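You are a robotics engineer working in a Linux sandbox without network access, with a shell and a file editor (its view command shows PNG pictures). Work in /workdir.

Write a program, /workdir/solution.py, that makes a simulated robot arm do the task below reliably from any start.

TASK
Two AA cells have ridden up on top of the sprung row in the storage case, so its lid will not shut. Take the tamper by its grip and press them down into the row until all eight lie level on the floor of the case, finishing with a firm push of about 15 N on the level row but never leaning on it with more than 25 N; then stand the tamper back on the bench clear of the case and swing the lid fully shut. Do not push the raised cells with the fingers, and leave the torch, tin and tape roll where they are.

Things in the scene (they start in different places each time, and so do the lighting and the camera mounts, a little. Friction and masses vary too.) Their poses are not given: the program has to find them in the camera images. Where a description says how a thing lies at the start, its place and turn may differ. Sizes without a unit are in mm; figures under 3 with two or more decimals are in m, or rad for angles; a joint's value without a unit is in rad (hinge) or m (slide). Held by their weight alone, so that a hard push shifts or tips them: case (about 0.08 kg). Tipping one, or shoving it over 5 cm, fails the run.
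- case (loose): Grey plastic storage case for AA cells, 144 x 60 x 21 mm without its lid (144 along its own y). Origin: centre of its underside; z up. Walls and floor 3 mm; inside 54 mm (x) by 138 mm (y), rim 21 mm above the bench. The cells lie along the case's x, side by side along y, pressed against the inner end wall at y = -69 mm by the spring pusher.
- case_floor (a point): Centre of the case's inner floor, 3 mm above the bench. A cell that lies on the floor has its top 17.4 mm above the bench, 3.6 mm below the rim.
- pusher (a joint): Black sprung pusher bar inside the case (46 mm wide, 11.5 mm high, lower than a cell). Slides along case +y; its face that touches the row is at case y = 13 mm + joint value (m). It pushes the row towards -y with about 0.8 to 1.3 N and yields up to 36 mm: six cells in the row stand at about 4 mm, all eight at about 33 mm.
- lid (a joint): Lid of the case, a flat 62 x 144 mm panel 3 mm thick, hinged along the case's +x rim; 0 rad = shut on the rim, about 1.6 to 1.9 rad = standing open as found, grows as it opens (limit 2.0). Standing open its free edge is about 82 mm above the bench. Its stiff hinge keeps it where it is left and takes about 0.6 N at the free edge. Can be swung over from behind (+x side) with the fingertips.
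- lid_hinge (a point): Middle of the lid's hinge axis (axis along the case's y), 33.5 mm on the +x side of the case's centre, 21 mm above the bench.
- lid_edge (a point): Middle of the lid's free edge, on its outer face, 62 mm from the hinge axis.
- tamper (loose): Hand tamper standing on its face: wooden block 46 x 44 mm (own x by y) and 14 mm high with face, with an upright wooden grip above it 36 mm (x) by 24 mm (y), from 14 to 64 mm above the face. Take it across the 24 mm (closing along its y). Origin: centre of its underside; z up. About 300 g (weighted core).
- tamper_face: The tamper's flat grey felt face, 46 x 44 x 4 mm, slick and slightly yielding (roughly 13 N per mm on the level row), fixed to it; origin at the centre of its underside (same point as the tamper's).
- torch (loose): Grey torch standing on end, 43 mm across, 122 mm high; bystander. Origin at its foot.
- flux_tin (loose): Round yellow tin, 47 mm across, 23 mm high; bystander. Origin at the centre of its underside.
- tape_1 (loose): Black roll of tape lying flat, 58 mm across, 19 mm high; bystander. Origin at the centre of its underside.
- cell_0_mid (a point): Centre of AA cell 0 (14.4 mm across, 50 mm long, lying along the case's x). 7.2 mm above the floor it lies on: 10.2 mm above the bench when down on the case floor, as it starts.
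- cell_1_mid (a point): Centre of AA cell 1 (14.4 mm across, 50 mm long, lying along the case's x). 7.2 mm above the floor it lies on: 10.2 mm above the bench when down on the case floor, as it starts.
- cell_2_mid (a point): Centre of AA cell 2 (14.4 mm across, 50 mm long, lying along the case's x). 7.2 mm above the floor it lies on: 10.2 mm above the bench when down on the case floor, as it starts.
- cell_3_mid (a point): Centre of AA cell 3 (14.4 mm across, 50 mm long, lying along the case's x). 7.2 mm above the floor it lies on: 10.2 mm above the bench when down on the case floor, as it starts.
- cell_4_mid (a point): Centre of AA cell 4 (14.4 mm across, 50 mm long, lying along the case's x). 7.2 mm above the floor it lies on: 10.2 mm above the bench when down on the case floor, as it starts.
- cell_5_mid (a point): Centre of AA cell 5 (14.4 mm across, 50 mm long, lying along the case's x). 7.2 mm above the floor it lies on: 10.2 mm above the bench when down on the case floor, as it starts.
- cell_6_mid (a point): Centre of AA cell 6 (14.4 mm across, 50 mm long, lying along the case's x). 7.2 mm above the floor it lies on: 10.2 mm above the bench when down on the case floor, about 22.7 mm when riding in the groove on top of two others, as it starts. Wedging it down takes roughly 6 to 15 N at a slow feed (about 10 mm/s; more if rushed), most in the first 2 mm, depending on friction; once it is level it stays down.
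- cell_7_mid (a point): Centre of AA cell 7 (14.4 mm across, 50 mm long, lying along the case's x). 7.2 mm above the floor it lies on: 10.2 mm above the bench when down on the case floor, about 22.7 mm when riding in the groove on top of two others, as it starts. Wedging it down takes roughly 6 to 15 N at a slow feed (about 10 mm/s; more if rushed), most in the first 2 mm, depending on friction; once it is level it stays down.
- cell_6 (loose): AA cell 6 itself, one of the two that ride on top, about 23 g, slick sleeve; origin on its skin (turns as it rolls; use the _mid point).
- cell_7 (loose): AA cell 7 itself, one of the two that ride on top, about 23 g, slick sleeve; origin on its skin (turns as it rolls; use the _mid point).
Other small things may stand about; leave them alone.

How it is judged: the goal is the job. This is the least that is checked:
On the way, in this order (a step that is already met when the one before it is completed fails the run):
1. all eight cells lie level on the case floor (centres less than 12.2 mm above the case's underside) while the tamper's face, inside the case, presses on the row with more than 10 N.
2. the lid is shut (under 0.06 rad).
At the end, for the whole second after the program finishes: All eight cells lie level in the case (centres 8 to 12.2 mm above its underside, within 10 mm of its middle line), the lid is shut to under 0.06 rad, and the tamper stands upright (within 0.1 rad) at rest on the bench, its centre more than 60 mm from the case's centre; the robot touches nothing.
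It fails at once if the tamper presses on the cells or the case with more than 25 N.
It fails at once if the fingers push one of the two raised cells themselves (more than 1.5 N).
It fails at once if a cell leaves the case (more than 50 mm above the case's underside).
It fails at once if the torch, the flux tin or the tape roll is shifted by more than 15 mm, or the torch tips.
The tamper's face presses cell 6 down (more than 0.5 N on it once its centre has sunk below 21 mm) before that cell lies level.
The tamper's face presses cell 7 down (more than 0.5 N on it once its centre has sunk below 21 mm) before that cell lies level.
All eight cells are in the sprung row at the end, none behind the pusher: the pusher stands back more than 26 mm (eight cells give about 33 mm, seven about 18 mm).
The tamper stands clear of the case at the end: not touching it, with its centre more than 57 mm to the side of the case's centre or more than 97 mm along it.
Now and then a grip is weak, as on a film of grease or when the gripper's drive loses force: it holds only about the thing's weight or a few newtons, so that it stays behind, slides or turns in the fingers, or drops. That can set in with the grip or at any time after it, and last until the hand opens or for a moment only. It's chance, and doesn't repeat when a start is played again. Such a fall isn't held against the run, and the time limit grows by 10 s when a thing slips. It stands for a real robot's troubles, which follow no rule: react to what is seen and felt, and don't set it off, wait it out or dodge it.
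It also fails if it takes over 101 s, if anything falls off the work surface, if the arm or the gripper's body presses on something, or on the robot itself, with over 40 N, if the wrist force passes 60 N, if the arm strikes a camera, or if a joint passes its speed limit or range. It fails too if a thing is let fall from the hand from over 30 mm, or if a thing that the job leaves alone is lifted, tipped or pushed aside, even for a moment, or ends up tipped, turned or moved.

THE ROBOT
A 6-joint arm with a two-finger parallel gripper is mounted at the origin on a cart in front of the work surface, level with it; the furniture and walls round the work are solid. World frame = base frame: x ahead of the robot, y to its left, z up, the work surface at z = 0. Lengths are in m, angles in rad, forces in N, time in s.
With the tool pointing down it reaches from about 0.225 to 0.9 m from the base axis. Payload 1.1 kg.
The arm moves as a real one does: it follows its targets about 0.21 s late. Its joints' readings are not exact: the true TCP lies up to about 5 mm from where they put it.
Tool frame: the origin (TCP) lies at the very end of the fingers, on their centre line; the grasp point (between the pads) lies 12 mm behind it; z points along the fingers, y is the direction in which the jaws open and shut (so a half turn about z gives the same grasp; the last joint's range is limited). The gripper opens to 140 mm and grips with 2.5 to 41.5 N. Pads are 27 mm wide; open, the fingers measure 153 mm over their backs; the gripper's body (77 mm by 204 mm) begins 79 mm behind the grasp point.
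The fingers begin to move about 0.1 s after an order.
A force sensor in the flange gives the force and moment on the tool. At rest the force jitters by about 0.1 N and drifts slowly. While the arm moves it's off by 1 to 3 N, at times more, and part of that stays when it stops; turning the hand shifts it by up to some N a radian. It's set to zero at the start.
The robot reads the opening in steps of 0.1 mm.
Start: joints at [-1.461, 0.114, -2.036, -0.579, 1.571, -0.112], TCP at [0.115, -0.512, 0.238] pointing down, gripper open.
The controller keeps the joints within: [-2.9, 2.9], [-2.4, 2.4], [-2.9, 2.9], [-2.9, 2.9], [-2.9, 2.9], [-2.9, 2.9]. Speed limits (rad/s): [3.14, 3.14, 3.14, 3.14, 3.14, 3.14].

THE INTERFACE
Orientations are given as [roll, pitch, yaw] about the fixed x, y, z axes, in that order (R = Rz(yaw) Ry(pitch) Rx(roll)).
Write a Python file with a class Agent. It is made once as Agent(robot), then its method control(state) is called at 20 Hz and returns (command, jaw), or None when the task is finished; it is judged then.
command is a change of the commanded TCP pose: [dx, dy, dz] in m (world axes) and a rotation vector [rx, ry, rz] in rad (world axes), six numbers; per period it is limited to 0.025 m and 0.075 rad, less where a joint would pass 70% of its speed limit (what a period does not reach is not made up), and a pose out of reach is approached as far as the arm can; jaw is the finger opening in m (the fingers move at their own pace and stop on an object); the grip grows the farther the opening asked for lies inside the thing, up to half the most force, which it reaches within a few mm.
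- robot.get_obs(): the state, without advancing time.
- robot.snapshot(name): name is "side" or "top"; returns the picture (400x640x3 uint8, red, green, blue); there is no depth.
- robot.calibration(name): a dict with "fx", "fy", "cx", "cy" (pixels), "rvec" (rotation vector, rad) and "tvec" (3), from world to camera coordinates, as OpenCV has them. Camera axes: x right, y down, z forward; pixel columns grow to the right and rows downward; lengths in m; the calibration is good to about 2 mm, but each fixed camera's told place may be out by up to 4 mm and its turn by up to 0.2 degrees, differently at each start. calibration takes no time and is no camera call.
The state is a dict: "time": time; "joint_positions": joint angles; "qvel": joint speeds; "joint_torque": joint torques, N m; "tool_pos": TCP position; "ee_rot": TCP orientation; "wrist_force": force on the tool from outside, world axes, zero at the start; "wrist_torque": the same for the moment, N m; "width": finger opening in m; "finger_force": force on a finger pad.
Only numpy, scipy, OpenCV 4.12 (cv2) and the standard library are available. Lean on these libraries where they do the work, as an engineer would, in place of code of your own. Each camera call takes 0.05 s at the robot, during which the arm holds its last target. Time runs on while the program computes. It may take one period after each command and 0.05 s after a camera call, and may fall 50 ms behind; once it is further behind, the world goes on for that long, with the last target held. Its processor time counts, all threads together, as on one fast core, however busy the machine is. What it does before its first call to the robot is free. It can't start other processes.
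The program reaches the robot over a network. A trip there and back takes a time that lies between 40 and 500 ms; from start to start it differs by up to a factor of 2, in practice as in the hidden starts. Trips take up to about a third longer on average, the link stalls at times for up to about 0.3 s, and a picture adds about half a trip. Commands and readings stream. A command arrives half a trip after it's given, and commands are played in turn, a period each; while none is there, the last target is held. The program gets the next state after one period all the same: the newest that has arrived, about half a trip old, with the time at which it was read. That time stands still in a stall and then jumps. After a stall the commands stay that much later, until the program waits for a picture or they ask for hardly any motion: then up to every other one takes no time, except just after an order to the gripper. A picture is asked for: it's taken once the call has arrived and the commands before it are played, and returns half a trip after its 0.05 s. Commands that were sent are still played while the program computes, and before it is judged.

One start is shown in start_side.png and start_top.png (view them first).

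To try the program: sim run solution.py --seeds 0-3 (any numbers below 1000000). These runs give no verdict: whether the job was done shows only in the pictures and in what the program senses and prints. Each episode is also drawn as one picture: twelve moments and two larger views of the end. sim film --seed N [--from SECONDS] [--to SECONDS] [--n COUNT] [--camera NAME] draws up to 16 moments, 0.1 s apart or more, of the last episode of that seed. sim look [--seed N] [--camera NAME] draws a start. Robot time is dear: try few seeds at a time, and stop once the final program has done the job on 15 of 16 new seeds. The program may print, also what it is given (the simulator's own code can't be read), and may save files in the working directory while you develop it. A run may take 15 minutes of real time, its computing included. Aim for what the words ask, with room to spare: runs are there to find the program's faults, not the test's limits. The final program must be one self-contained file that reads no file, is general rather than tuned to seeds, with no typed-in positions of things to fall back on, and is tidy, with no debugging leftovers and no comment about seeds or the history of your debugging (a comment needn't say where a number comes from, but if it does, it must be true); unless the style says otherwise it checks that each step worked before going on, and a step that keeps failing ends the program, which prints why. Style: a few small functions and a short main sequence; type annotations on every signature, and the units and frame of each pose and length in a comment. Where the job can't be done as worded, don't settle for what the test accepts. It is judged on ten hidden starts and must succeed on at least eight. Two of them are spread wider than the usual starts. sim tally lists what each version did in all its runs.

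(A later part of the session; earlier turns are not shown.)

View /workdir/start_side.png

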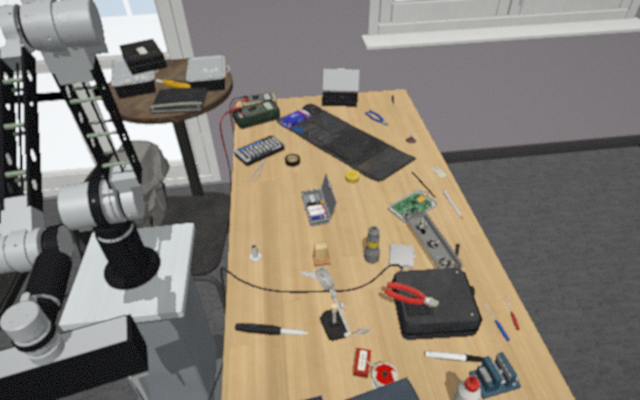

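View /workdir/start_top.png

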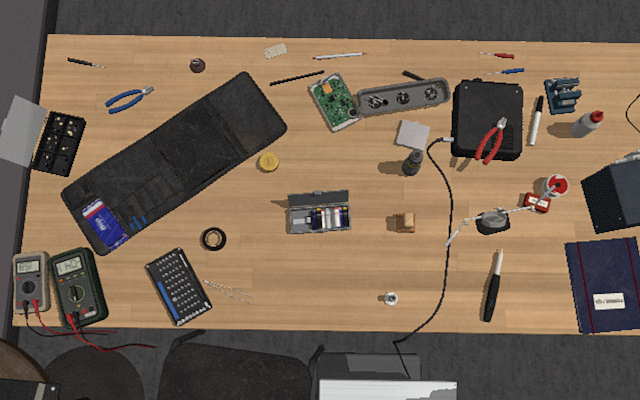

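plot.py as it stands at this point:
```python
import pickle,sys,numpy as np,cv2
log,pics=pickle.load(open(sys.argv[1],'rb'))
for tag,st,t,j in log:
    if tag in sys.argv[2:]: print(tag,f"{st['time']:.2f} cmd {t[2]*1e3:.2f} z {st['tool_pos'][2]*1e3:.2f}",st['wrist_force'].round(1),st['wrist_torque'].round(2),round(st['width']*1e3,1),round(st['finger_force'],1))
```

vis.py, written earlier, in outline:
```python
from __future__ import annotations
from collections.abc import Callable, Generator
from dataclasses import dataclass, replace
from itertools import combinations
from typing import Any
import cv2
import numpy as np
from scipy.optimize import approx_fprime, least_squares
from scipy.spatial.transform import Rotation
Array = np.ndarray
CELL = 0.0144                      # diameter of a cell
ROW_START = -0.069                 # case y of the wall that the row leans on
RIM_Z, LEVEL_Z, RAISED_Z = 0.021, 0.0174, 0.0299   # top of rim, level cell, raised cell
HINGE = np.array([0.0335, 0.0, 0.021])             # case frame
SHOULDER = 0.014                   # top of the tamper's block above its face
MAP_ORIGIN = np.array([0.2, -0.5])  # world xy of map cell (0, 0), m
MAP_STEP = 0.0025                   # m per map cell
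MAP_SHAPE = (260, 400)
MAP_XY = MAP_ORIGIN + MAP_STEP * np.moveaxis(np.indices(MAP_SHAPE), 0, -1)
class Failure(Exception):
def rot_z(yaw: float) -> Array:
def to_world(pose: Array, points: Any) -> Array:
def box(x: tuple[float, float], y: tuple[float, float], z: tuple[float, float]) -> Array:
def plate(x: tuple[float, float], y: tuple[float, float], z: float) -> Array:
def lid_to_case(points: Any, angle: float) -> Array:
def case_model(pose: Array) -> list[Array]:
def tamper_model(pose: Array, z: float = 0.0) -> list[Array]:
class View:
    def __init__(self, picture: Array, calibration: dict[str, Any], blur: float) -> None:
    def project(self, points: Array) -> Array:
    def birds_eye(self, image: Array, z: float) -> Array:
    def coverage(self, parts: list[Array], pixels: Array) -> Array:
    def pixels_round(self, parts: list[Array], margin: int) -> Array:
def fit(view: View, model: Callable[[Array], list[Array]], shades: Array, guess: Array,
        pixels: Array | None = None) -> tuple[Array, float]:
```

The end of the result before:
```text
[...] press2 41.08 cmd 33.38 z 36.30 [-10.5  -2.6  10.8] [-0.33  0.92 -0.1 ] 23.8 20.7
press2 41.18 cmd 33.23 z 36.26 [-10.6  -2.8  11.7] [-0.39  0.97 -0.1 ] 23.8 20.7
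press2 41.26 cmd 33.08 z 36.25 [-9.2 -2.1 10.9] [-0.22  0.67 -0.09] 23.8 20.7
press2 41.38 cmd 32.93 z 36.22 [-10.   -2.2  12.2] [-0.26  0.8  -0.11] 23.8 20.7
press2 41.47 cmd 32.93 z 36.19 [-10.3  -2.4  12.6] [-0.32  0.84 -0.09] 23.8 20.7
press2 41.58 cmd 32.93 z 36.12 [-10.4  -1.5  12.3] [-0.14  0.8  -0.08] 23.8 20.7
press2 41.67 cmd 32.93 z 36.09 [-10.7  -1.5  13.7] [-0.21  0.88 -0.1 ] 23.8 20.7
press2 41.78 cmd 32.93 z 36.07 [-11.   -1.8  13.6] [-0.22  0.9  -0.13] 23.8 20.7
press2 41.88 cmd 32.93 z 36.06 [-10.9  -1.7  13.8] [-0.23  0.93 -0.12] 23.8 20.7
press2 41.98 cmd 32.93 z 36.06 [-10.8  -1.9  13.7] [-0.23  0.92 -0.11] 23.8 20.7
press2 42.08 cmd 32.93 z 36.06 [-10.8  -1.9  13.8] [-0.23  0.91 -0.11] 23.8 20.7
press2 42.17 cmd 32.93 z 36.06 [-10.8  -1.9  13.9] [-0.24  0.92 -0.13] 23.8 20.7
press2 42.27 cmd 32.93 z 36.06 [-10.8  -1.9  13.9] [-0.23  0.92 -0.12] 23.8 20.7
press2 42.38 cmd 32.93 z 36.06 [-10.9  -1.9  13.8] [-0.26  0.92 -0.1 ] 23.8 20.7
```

```bash
cd /workdir; python -c "
import pickle,cv2,numpy as np
log,p=pickle.load(open('data/exp.pkl','rb'))
f=lambda k,s:cv2.resize(p[k][0][s][...,::-1],None,fx=5,fy=5,interpolation=cv2.INTER_CUBIC)
a=np.s_[90:230,220:380];b=np.s_[170:310,190:350]
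cv2.imwrite('z.png',np.vstack([np.hstack([f('side2',a),f('side3',a)]),np.hstack([f('top2',b),f('top3',b)])]))"
```

View /workdir/z.png

View /workdir/pics/film_33_7.png

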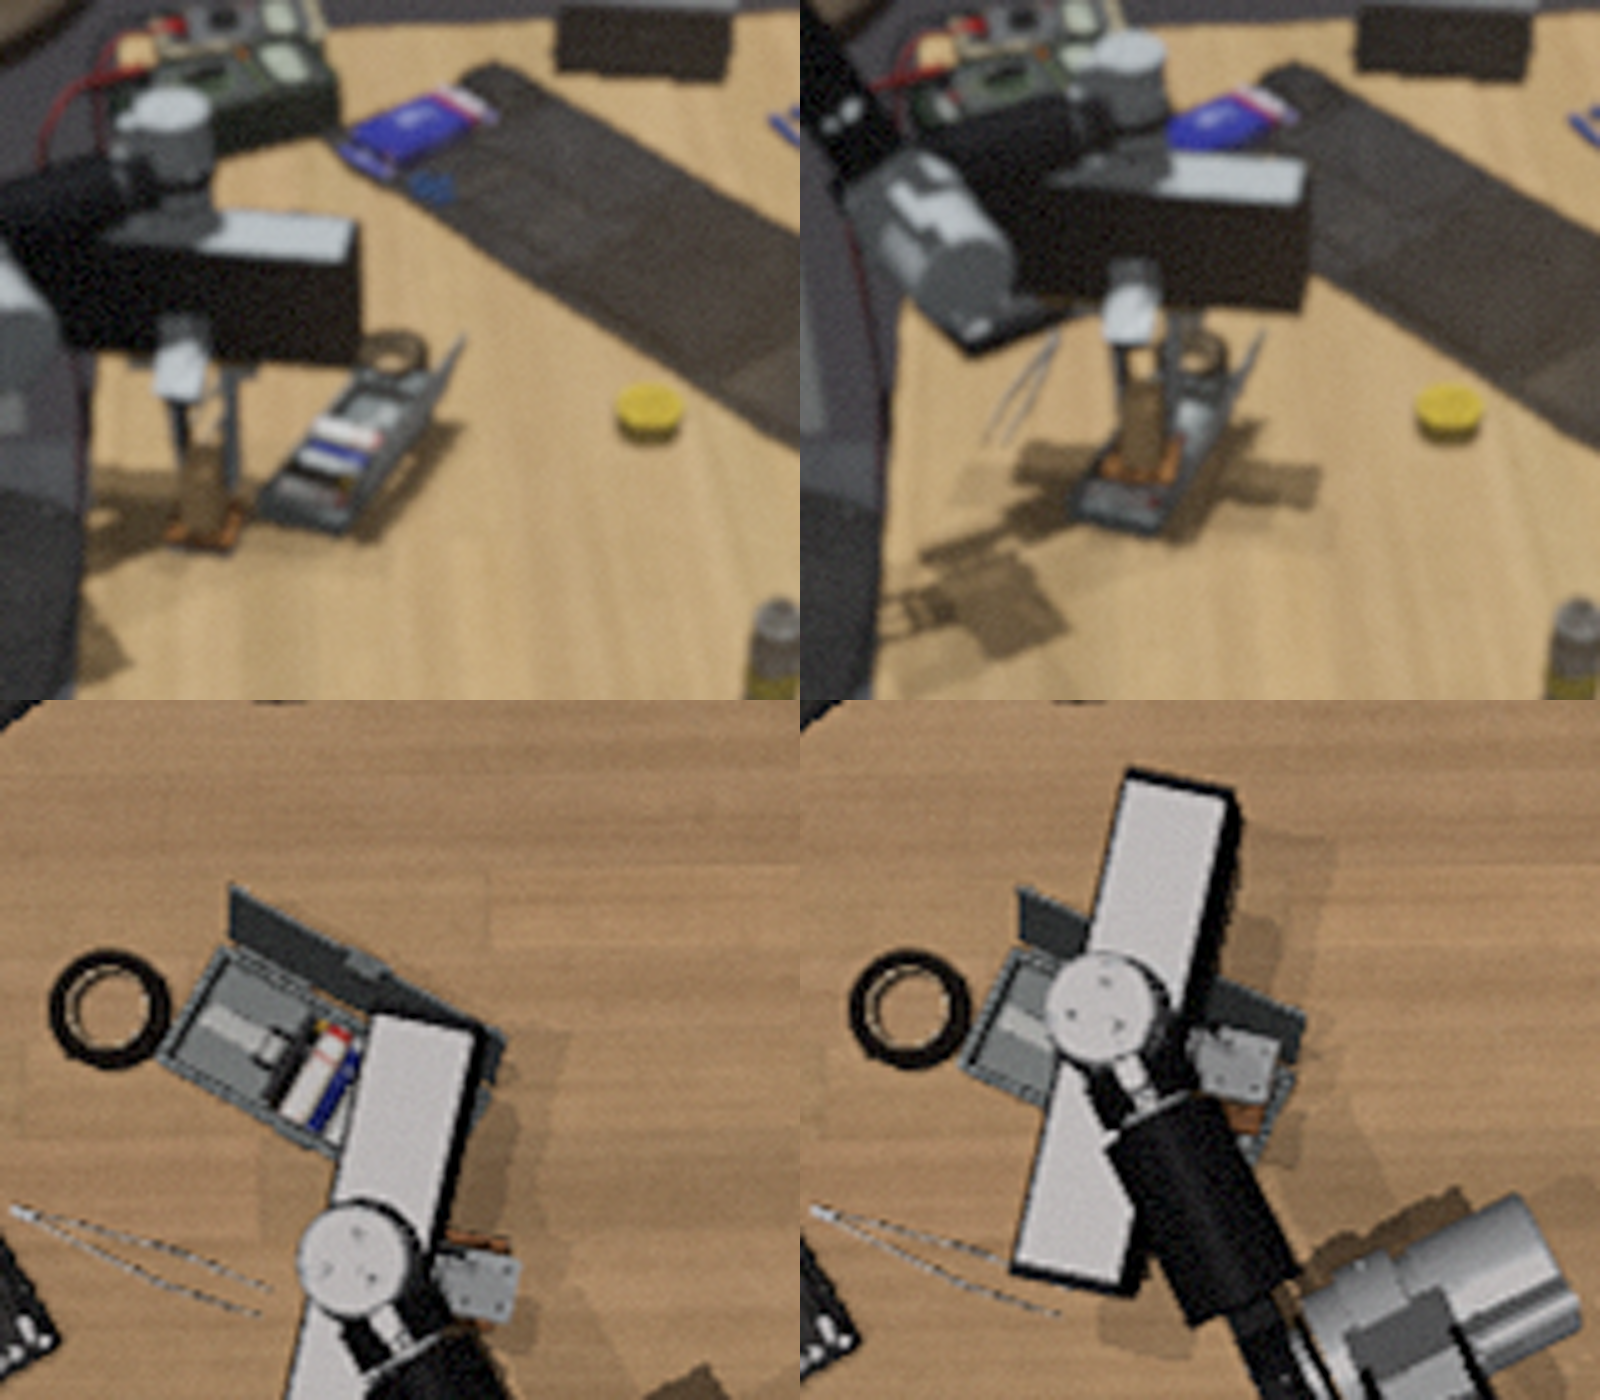

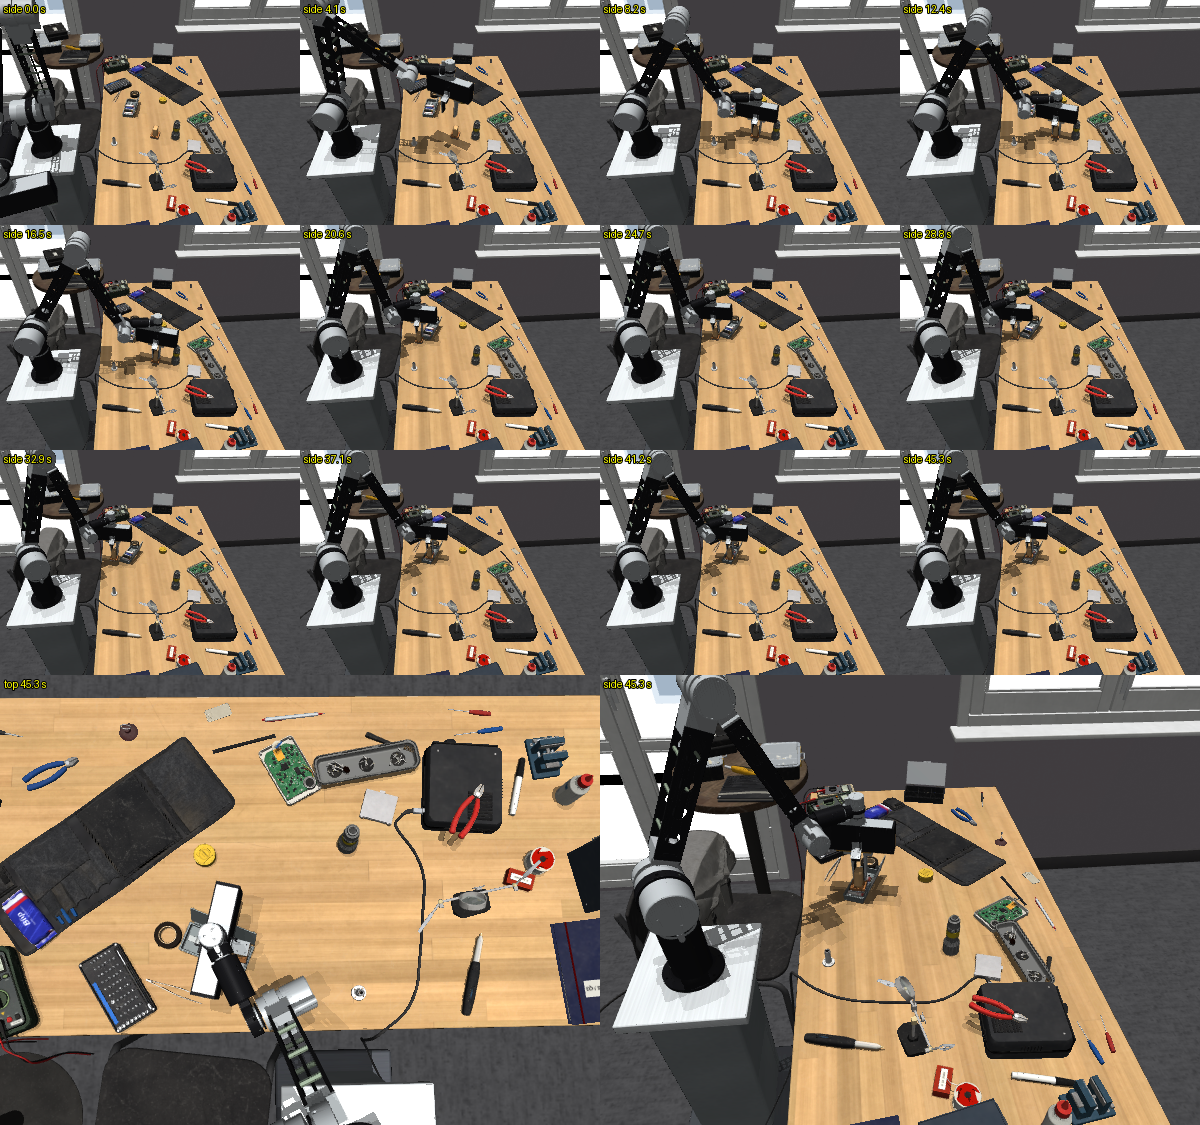

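```bash
cd /workdir; python plot.py data/exp.pkl lift spot | awk 'NR%2==0'; python - <<'E'
import pickle,cv2,numpy as np
from vis import *
log,p=pickle.load(open('data/exp.pkl','rb'))
S=View(p['side3'][0],p['side3'][1],1);T=View(p['top3'][0],p['top3'][1],1);tcp=p['side3'][2]
def tri(s,t):
    s=np.array([(s[0]-800)/5+220,s[1]/5+90]);t=np.array([(t[0]-800)/5+190,(t[1]-700)/5+170])
    X=cv2.triangulatePoints(S.matrix,T.matrix,s,t);X=X[:3,0]/X[3,0]
    print(((X-tcp)@rot_z(1.35)*1000).round(0),S.project(X)-s)
tri((1130,315),(1240,1063));tri((1127,340),(1275,1072));tri((1303,172),(1225,795));tri((1303,155),(1130,780))
E
sim film --seed 7 --from 17 --to 22 --n 4 --camera side
```

```text
lift 15.80 cmd 10.94 z 12.52 [-7.4 -1.  10.7] [0.1  0.64 0.1 ] 24.0 11.5
lift 15.90 cmd 14.20 z 12.52 [-7.2 -1.2 10.8] [0.11 0.63 0.08] 24.0 11.5
lift 16.00 cmd 18.65 z 12.53 [-7.2 -1.1 10.9] [0.11 0.62 0.09] 24.0 11.5
lift 16.09 cmd 23.11 z 12.54 [-6.9 -1.2  9.8] [0.1  0.51 0.08] 24.0 11.3
lift 16.20 cmd 26.36 z 12.62 [-5.1 -1.3 -0.9] [-0.01  0.07  0.09] 23.9 10.3
lift 16.29 cmd 27.56 z 14.04 [-5.7 -1.2 -1.8] [-0.02  0.11  0.07] 23.9 11.5
lift 16.41 cmd 27.56 z 18.96 [-5.8 -1.4 -1.4] [0.02 0.24 0.05] 23.9 11.5
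lift 16.50 cmd 27.56 z 22.89 [-6.1 -0.8 -1.1] [0.03 0.25 0.09] 23.9 11.5
lift 16.58 cmd 27.56 z 25.47 [-6.8 -0.9 -1. ] [0.04 0.28 0.08] 23.9 11.5
lift 16.71 cmd 27.56 z 27.16 [-5.7 -1.2 -1.7] [0.01 0.18 0.08] 23.9 11.5
lift 16.80 cmd 27.56 z 27.52 [-5.9 -1.2 -1.6] [0.01 0.23 0.08] 23.9 11.5
lift 16.89 cmd 27.56 z 27.67 [-6.1 -1.3 -1.7] [0.03 0.26 0.06] 23.9 11.5
lift 16.99 cmd 27.56 z 27.87 [-6.1 -1.5 -1.6] [0.01 0.25 0.08] 23.9 11.5
lift 17.10 cmd 27.56 z 28.06 [-6.  -1.4 -1.8] [0.01 0.26 0.08] 23.9 11.5
spot 17.20 cmd 27.56 z 28.15 [-6.1 -1.3 -1.7] [0.02 0.27 0.08] 23.9 11.5
spot 17.30 cmd 27.56 z 28.22 [-6.  -1.3 -1.5] [0.02 0.28 0.08] 23.9 11.5
spot 17.39 cmd 27.56 z 28.25 [-6.2 -1.3 -1.7] [0.02 0.26 0.09] 23.9 11.5
spot 17.51 cmd 27.56 z 28.36 [-6.1 -1.4 -1.7] [0.   0.26 0.08] 23.9 11.5
spot 17.61 cmd 27.56 z 28.69 [-5.4 -1.7 -1.1] [-0.08  0.1   0.11] 23.9 11.5
spot 17.71 cmd 27.56 z 28.85 [-5.1 -2.2 -1.5] [-0.09  0.09  0.08] 23.9 11.5
spot 17.81 cmd 27.56 z 28.85 [-5.4 -1.7 -0.7] [-0.08  0.11  0.1 ] 23.9 11.5
spot 17.91 cmd 27.56 z 28.85 [-5.3 -0.9  0.8] [-0.08  0.09  0.08] 23.9 11.5
spot 18.00 cmd 27.56 z 28.84 [-4.5 -2.1  1.7] [-0.11  0.07  0.09] 23.9 11.5
spot 18.09 cmd 27.56 z 28.78 [-5.  -1.8  0.7] [-0.1   0.05  0.08] 23.9 11.5
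spot 18.21 cmd 27.56 z 28.58 [-4.8 -2.3  1.2] [-0.11  0.07  0.09] 23.9 11.5
spot 18.31 cmd 27.56 z 28.44 [-4.9 -2.6  1. ] [-0.12  0.04  0.09] 23.9 11.5
spot 18.40 cmd 27.56 z 28.37 [-5.  -2.2  1.2] [-0.12  0.06  0.1 ] 23.9 11.5
spot 18.51 cmd 27.56 z 28.35 [-4.9 -1.9  1.3] [-0.11  0.05  0.08] 23.9 11.5
spot 18.59 cmd 27.56 z 28.33 [-5.  -2.5  0.5] [-0.12  0.08  0.08] 23.9 11.5
spot 18.71 cmd 27.56 z 28.31 [-5.3 -2.   1.2] [-0.1   0.06  0.1 ] 23.9 11.5
spot 18.80 cmd 27.56 z 28.31 [-4.2 -1.5  1.3] [-0.1   0.04  0.07] 23.9 11.5
spot 18.90 cmd 27.56 z 28.30 [-5.7 -2.4  1.3] [-0.11  0.08  0.07] 23.9 11.5
spot 18.98 cmd 27.56 z 28.29 [-4.8 -2.   0.7] [-0.12  0.07  0.08] 23.9 11.5
spot 19.10 cmd 27.56 z 28.29 [-3.3 -2.7  0.7] [-0.12  0.07  0.08] 23.9 11.5
spot 19.20 cmd 27.56 z 28.29 [-4.3 -2.1  0.4] [-0.1   0.06  0.07] 23.9 11.5
spot 19.30 cmd 27.56 z 28.28 [-4.6 -2.5  0.7] [-0.11  0.07  0.08] 23.9 11.5
spot 19.40 cmd 27.56 z 28.28 [-5.1 -2.9  0.4] [-0.11  0.07  0.09] 23.9 11.5
spot 19.49 cmd 27.56 z 28.28 [-5.8 -2.4  0.1] [-0.12  0.07  0.08] 23.9 11.5
spot 19.59 cmd 27.56 z 28.28 [-4.9 -2.2  1. ] [-0.11  0.07  0.09] 23.9 11.5
spot 19.69 cmd 27.56 z 28.28 [-4.9 -2.6  1.1] [-0.11  0.09  0.08] 23.9 11.5
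spot 19.80 cmd 27.56 z 28.28 [-5.4 -2.3  0.7] [-0.1   0.06  0.08] 23.9 11.5
spot 19.90 cmd 27.56 z 28.13 [-5.4 -2.2  0.6] [-0.22  0.09  0.1 ] 23.9 11.5
spot 20.01 cmd 27.56 z 28.04 [-5.4 -2.9  0.2] [-0.21  0.07  0.06] 23.9 11.5
spot 20.11 cmd 27.56 z 28.08 [-5.4 -2.   0.2] [-0.21  0.07  0.07] 23.9 11.5
spot 20.21 cmd 27.56 z 28.15 [-4.7 -1.3  0.5] [-0.21  0.07  0.06] 23.9 11.5
spot 20.28 cmd 27.56 z 28.19 [-4.7 -2.4 -0. ] [-0.21  0.06  0.06] 23.9 11.5
spot 20.40 cmd 27.56 z 28.20 [-5.4 -2.2 -0.4] [-0.24  0.1   0.06] 23.9 20.7
spot 20.48 cmd 27.56 z 28.20 [-6.2 -2.9 -0. ] [-0.22  0.09  0.07] 23.9 20.7
spot 20.60 cmd 27.56 z 28.21 [-5.  -3.1 -0.1] [-0.21  0.12  0.07] 23.9 20.7
spot 20.70 cmd 27.56 z 28.23 [-6.  -3.2 -0.6] [-0.21  0.12  0.09] 23.9 20.7
spot 20.81 cmd 27.56 z 28.23 [-5.1 -2.3 -0.4] [-0.19  0.11  0.07] 23.9 20.7
spot 20.89 cmd 27.56 z 28.24 [-5.5 -2.4 -0.6] [-0.19  0.13  0.08] 23.9 20.7
spot 21.00 cmd 27.56 z 28.24 [-5.7 -2.1 -0.7] [-0.17  0.14  0.09] 23.9 20.7
spot 21.10 cmd 27.56 z 28.25 [-6.1 -2.7 -0.8] [-0.17  0.16  0.08] 23.9 20.7
spot 21.20 cmd 27.56 z 28.26 [-5.2 -2.6 -1. ] [-0.04  0.11  0.07] 23.9 20.7
spot 21.27 cmd 27.56 z 28.26 [-5.6 -2.3 -1.6] [-0.03  0.13  0.08] 23.9 20.7
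spot 21.41 cmd 27.56 z 28.26 [-5.5 -2.1 -1.3] [-0.03  0.11  0.07] 23.9 20.7
spot 21.50 cmd 27.56 z 28.26 [-5.6 -1.9 -1.3] [-0.    0.13  0.09] 23.9 20.7
spot 21.60 cmd 27.56 z 28.27 [-5.5 -1.9 -1.7] [-0.02  0.11  0.08] 23.9 20.7
spot 21.70 cmd 27.56 z 28.27 [-5.4 -2.  -1.7] [-0.02  0.11  0.08] 23.9 20.7
spot 21.80 cmd 27.56 z 28.27 [-5.3 -1.9 -1.8] [-0.03  0.11  0.07] 23.9 20.7
spot 21.91 cmd 27.56 z 28.27 [-5.2 -1.7 -2.1] [-0.01  0.1   0.08] 23.9 20.7
[-40.  -0. 119.] [ 0.35360749 -0.059309  ]
[-54.  -0. 111.] [ 0.2132403  -0.03523753]
[-19. -97. 213.] [-1.04400475  0.21517586]
[ 20. -95. 201.] [ 0.02517277 -0.00537168]
picture: /workdir/pics/part_0_7.png
```

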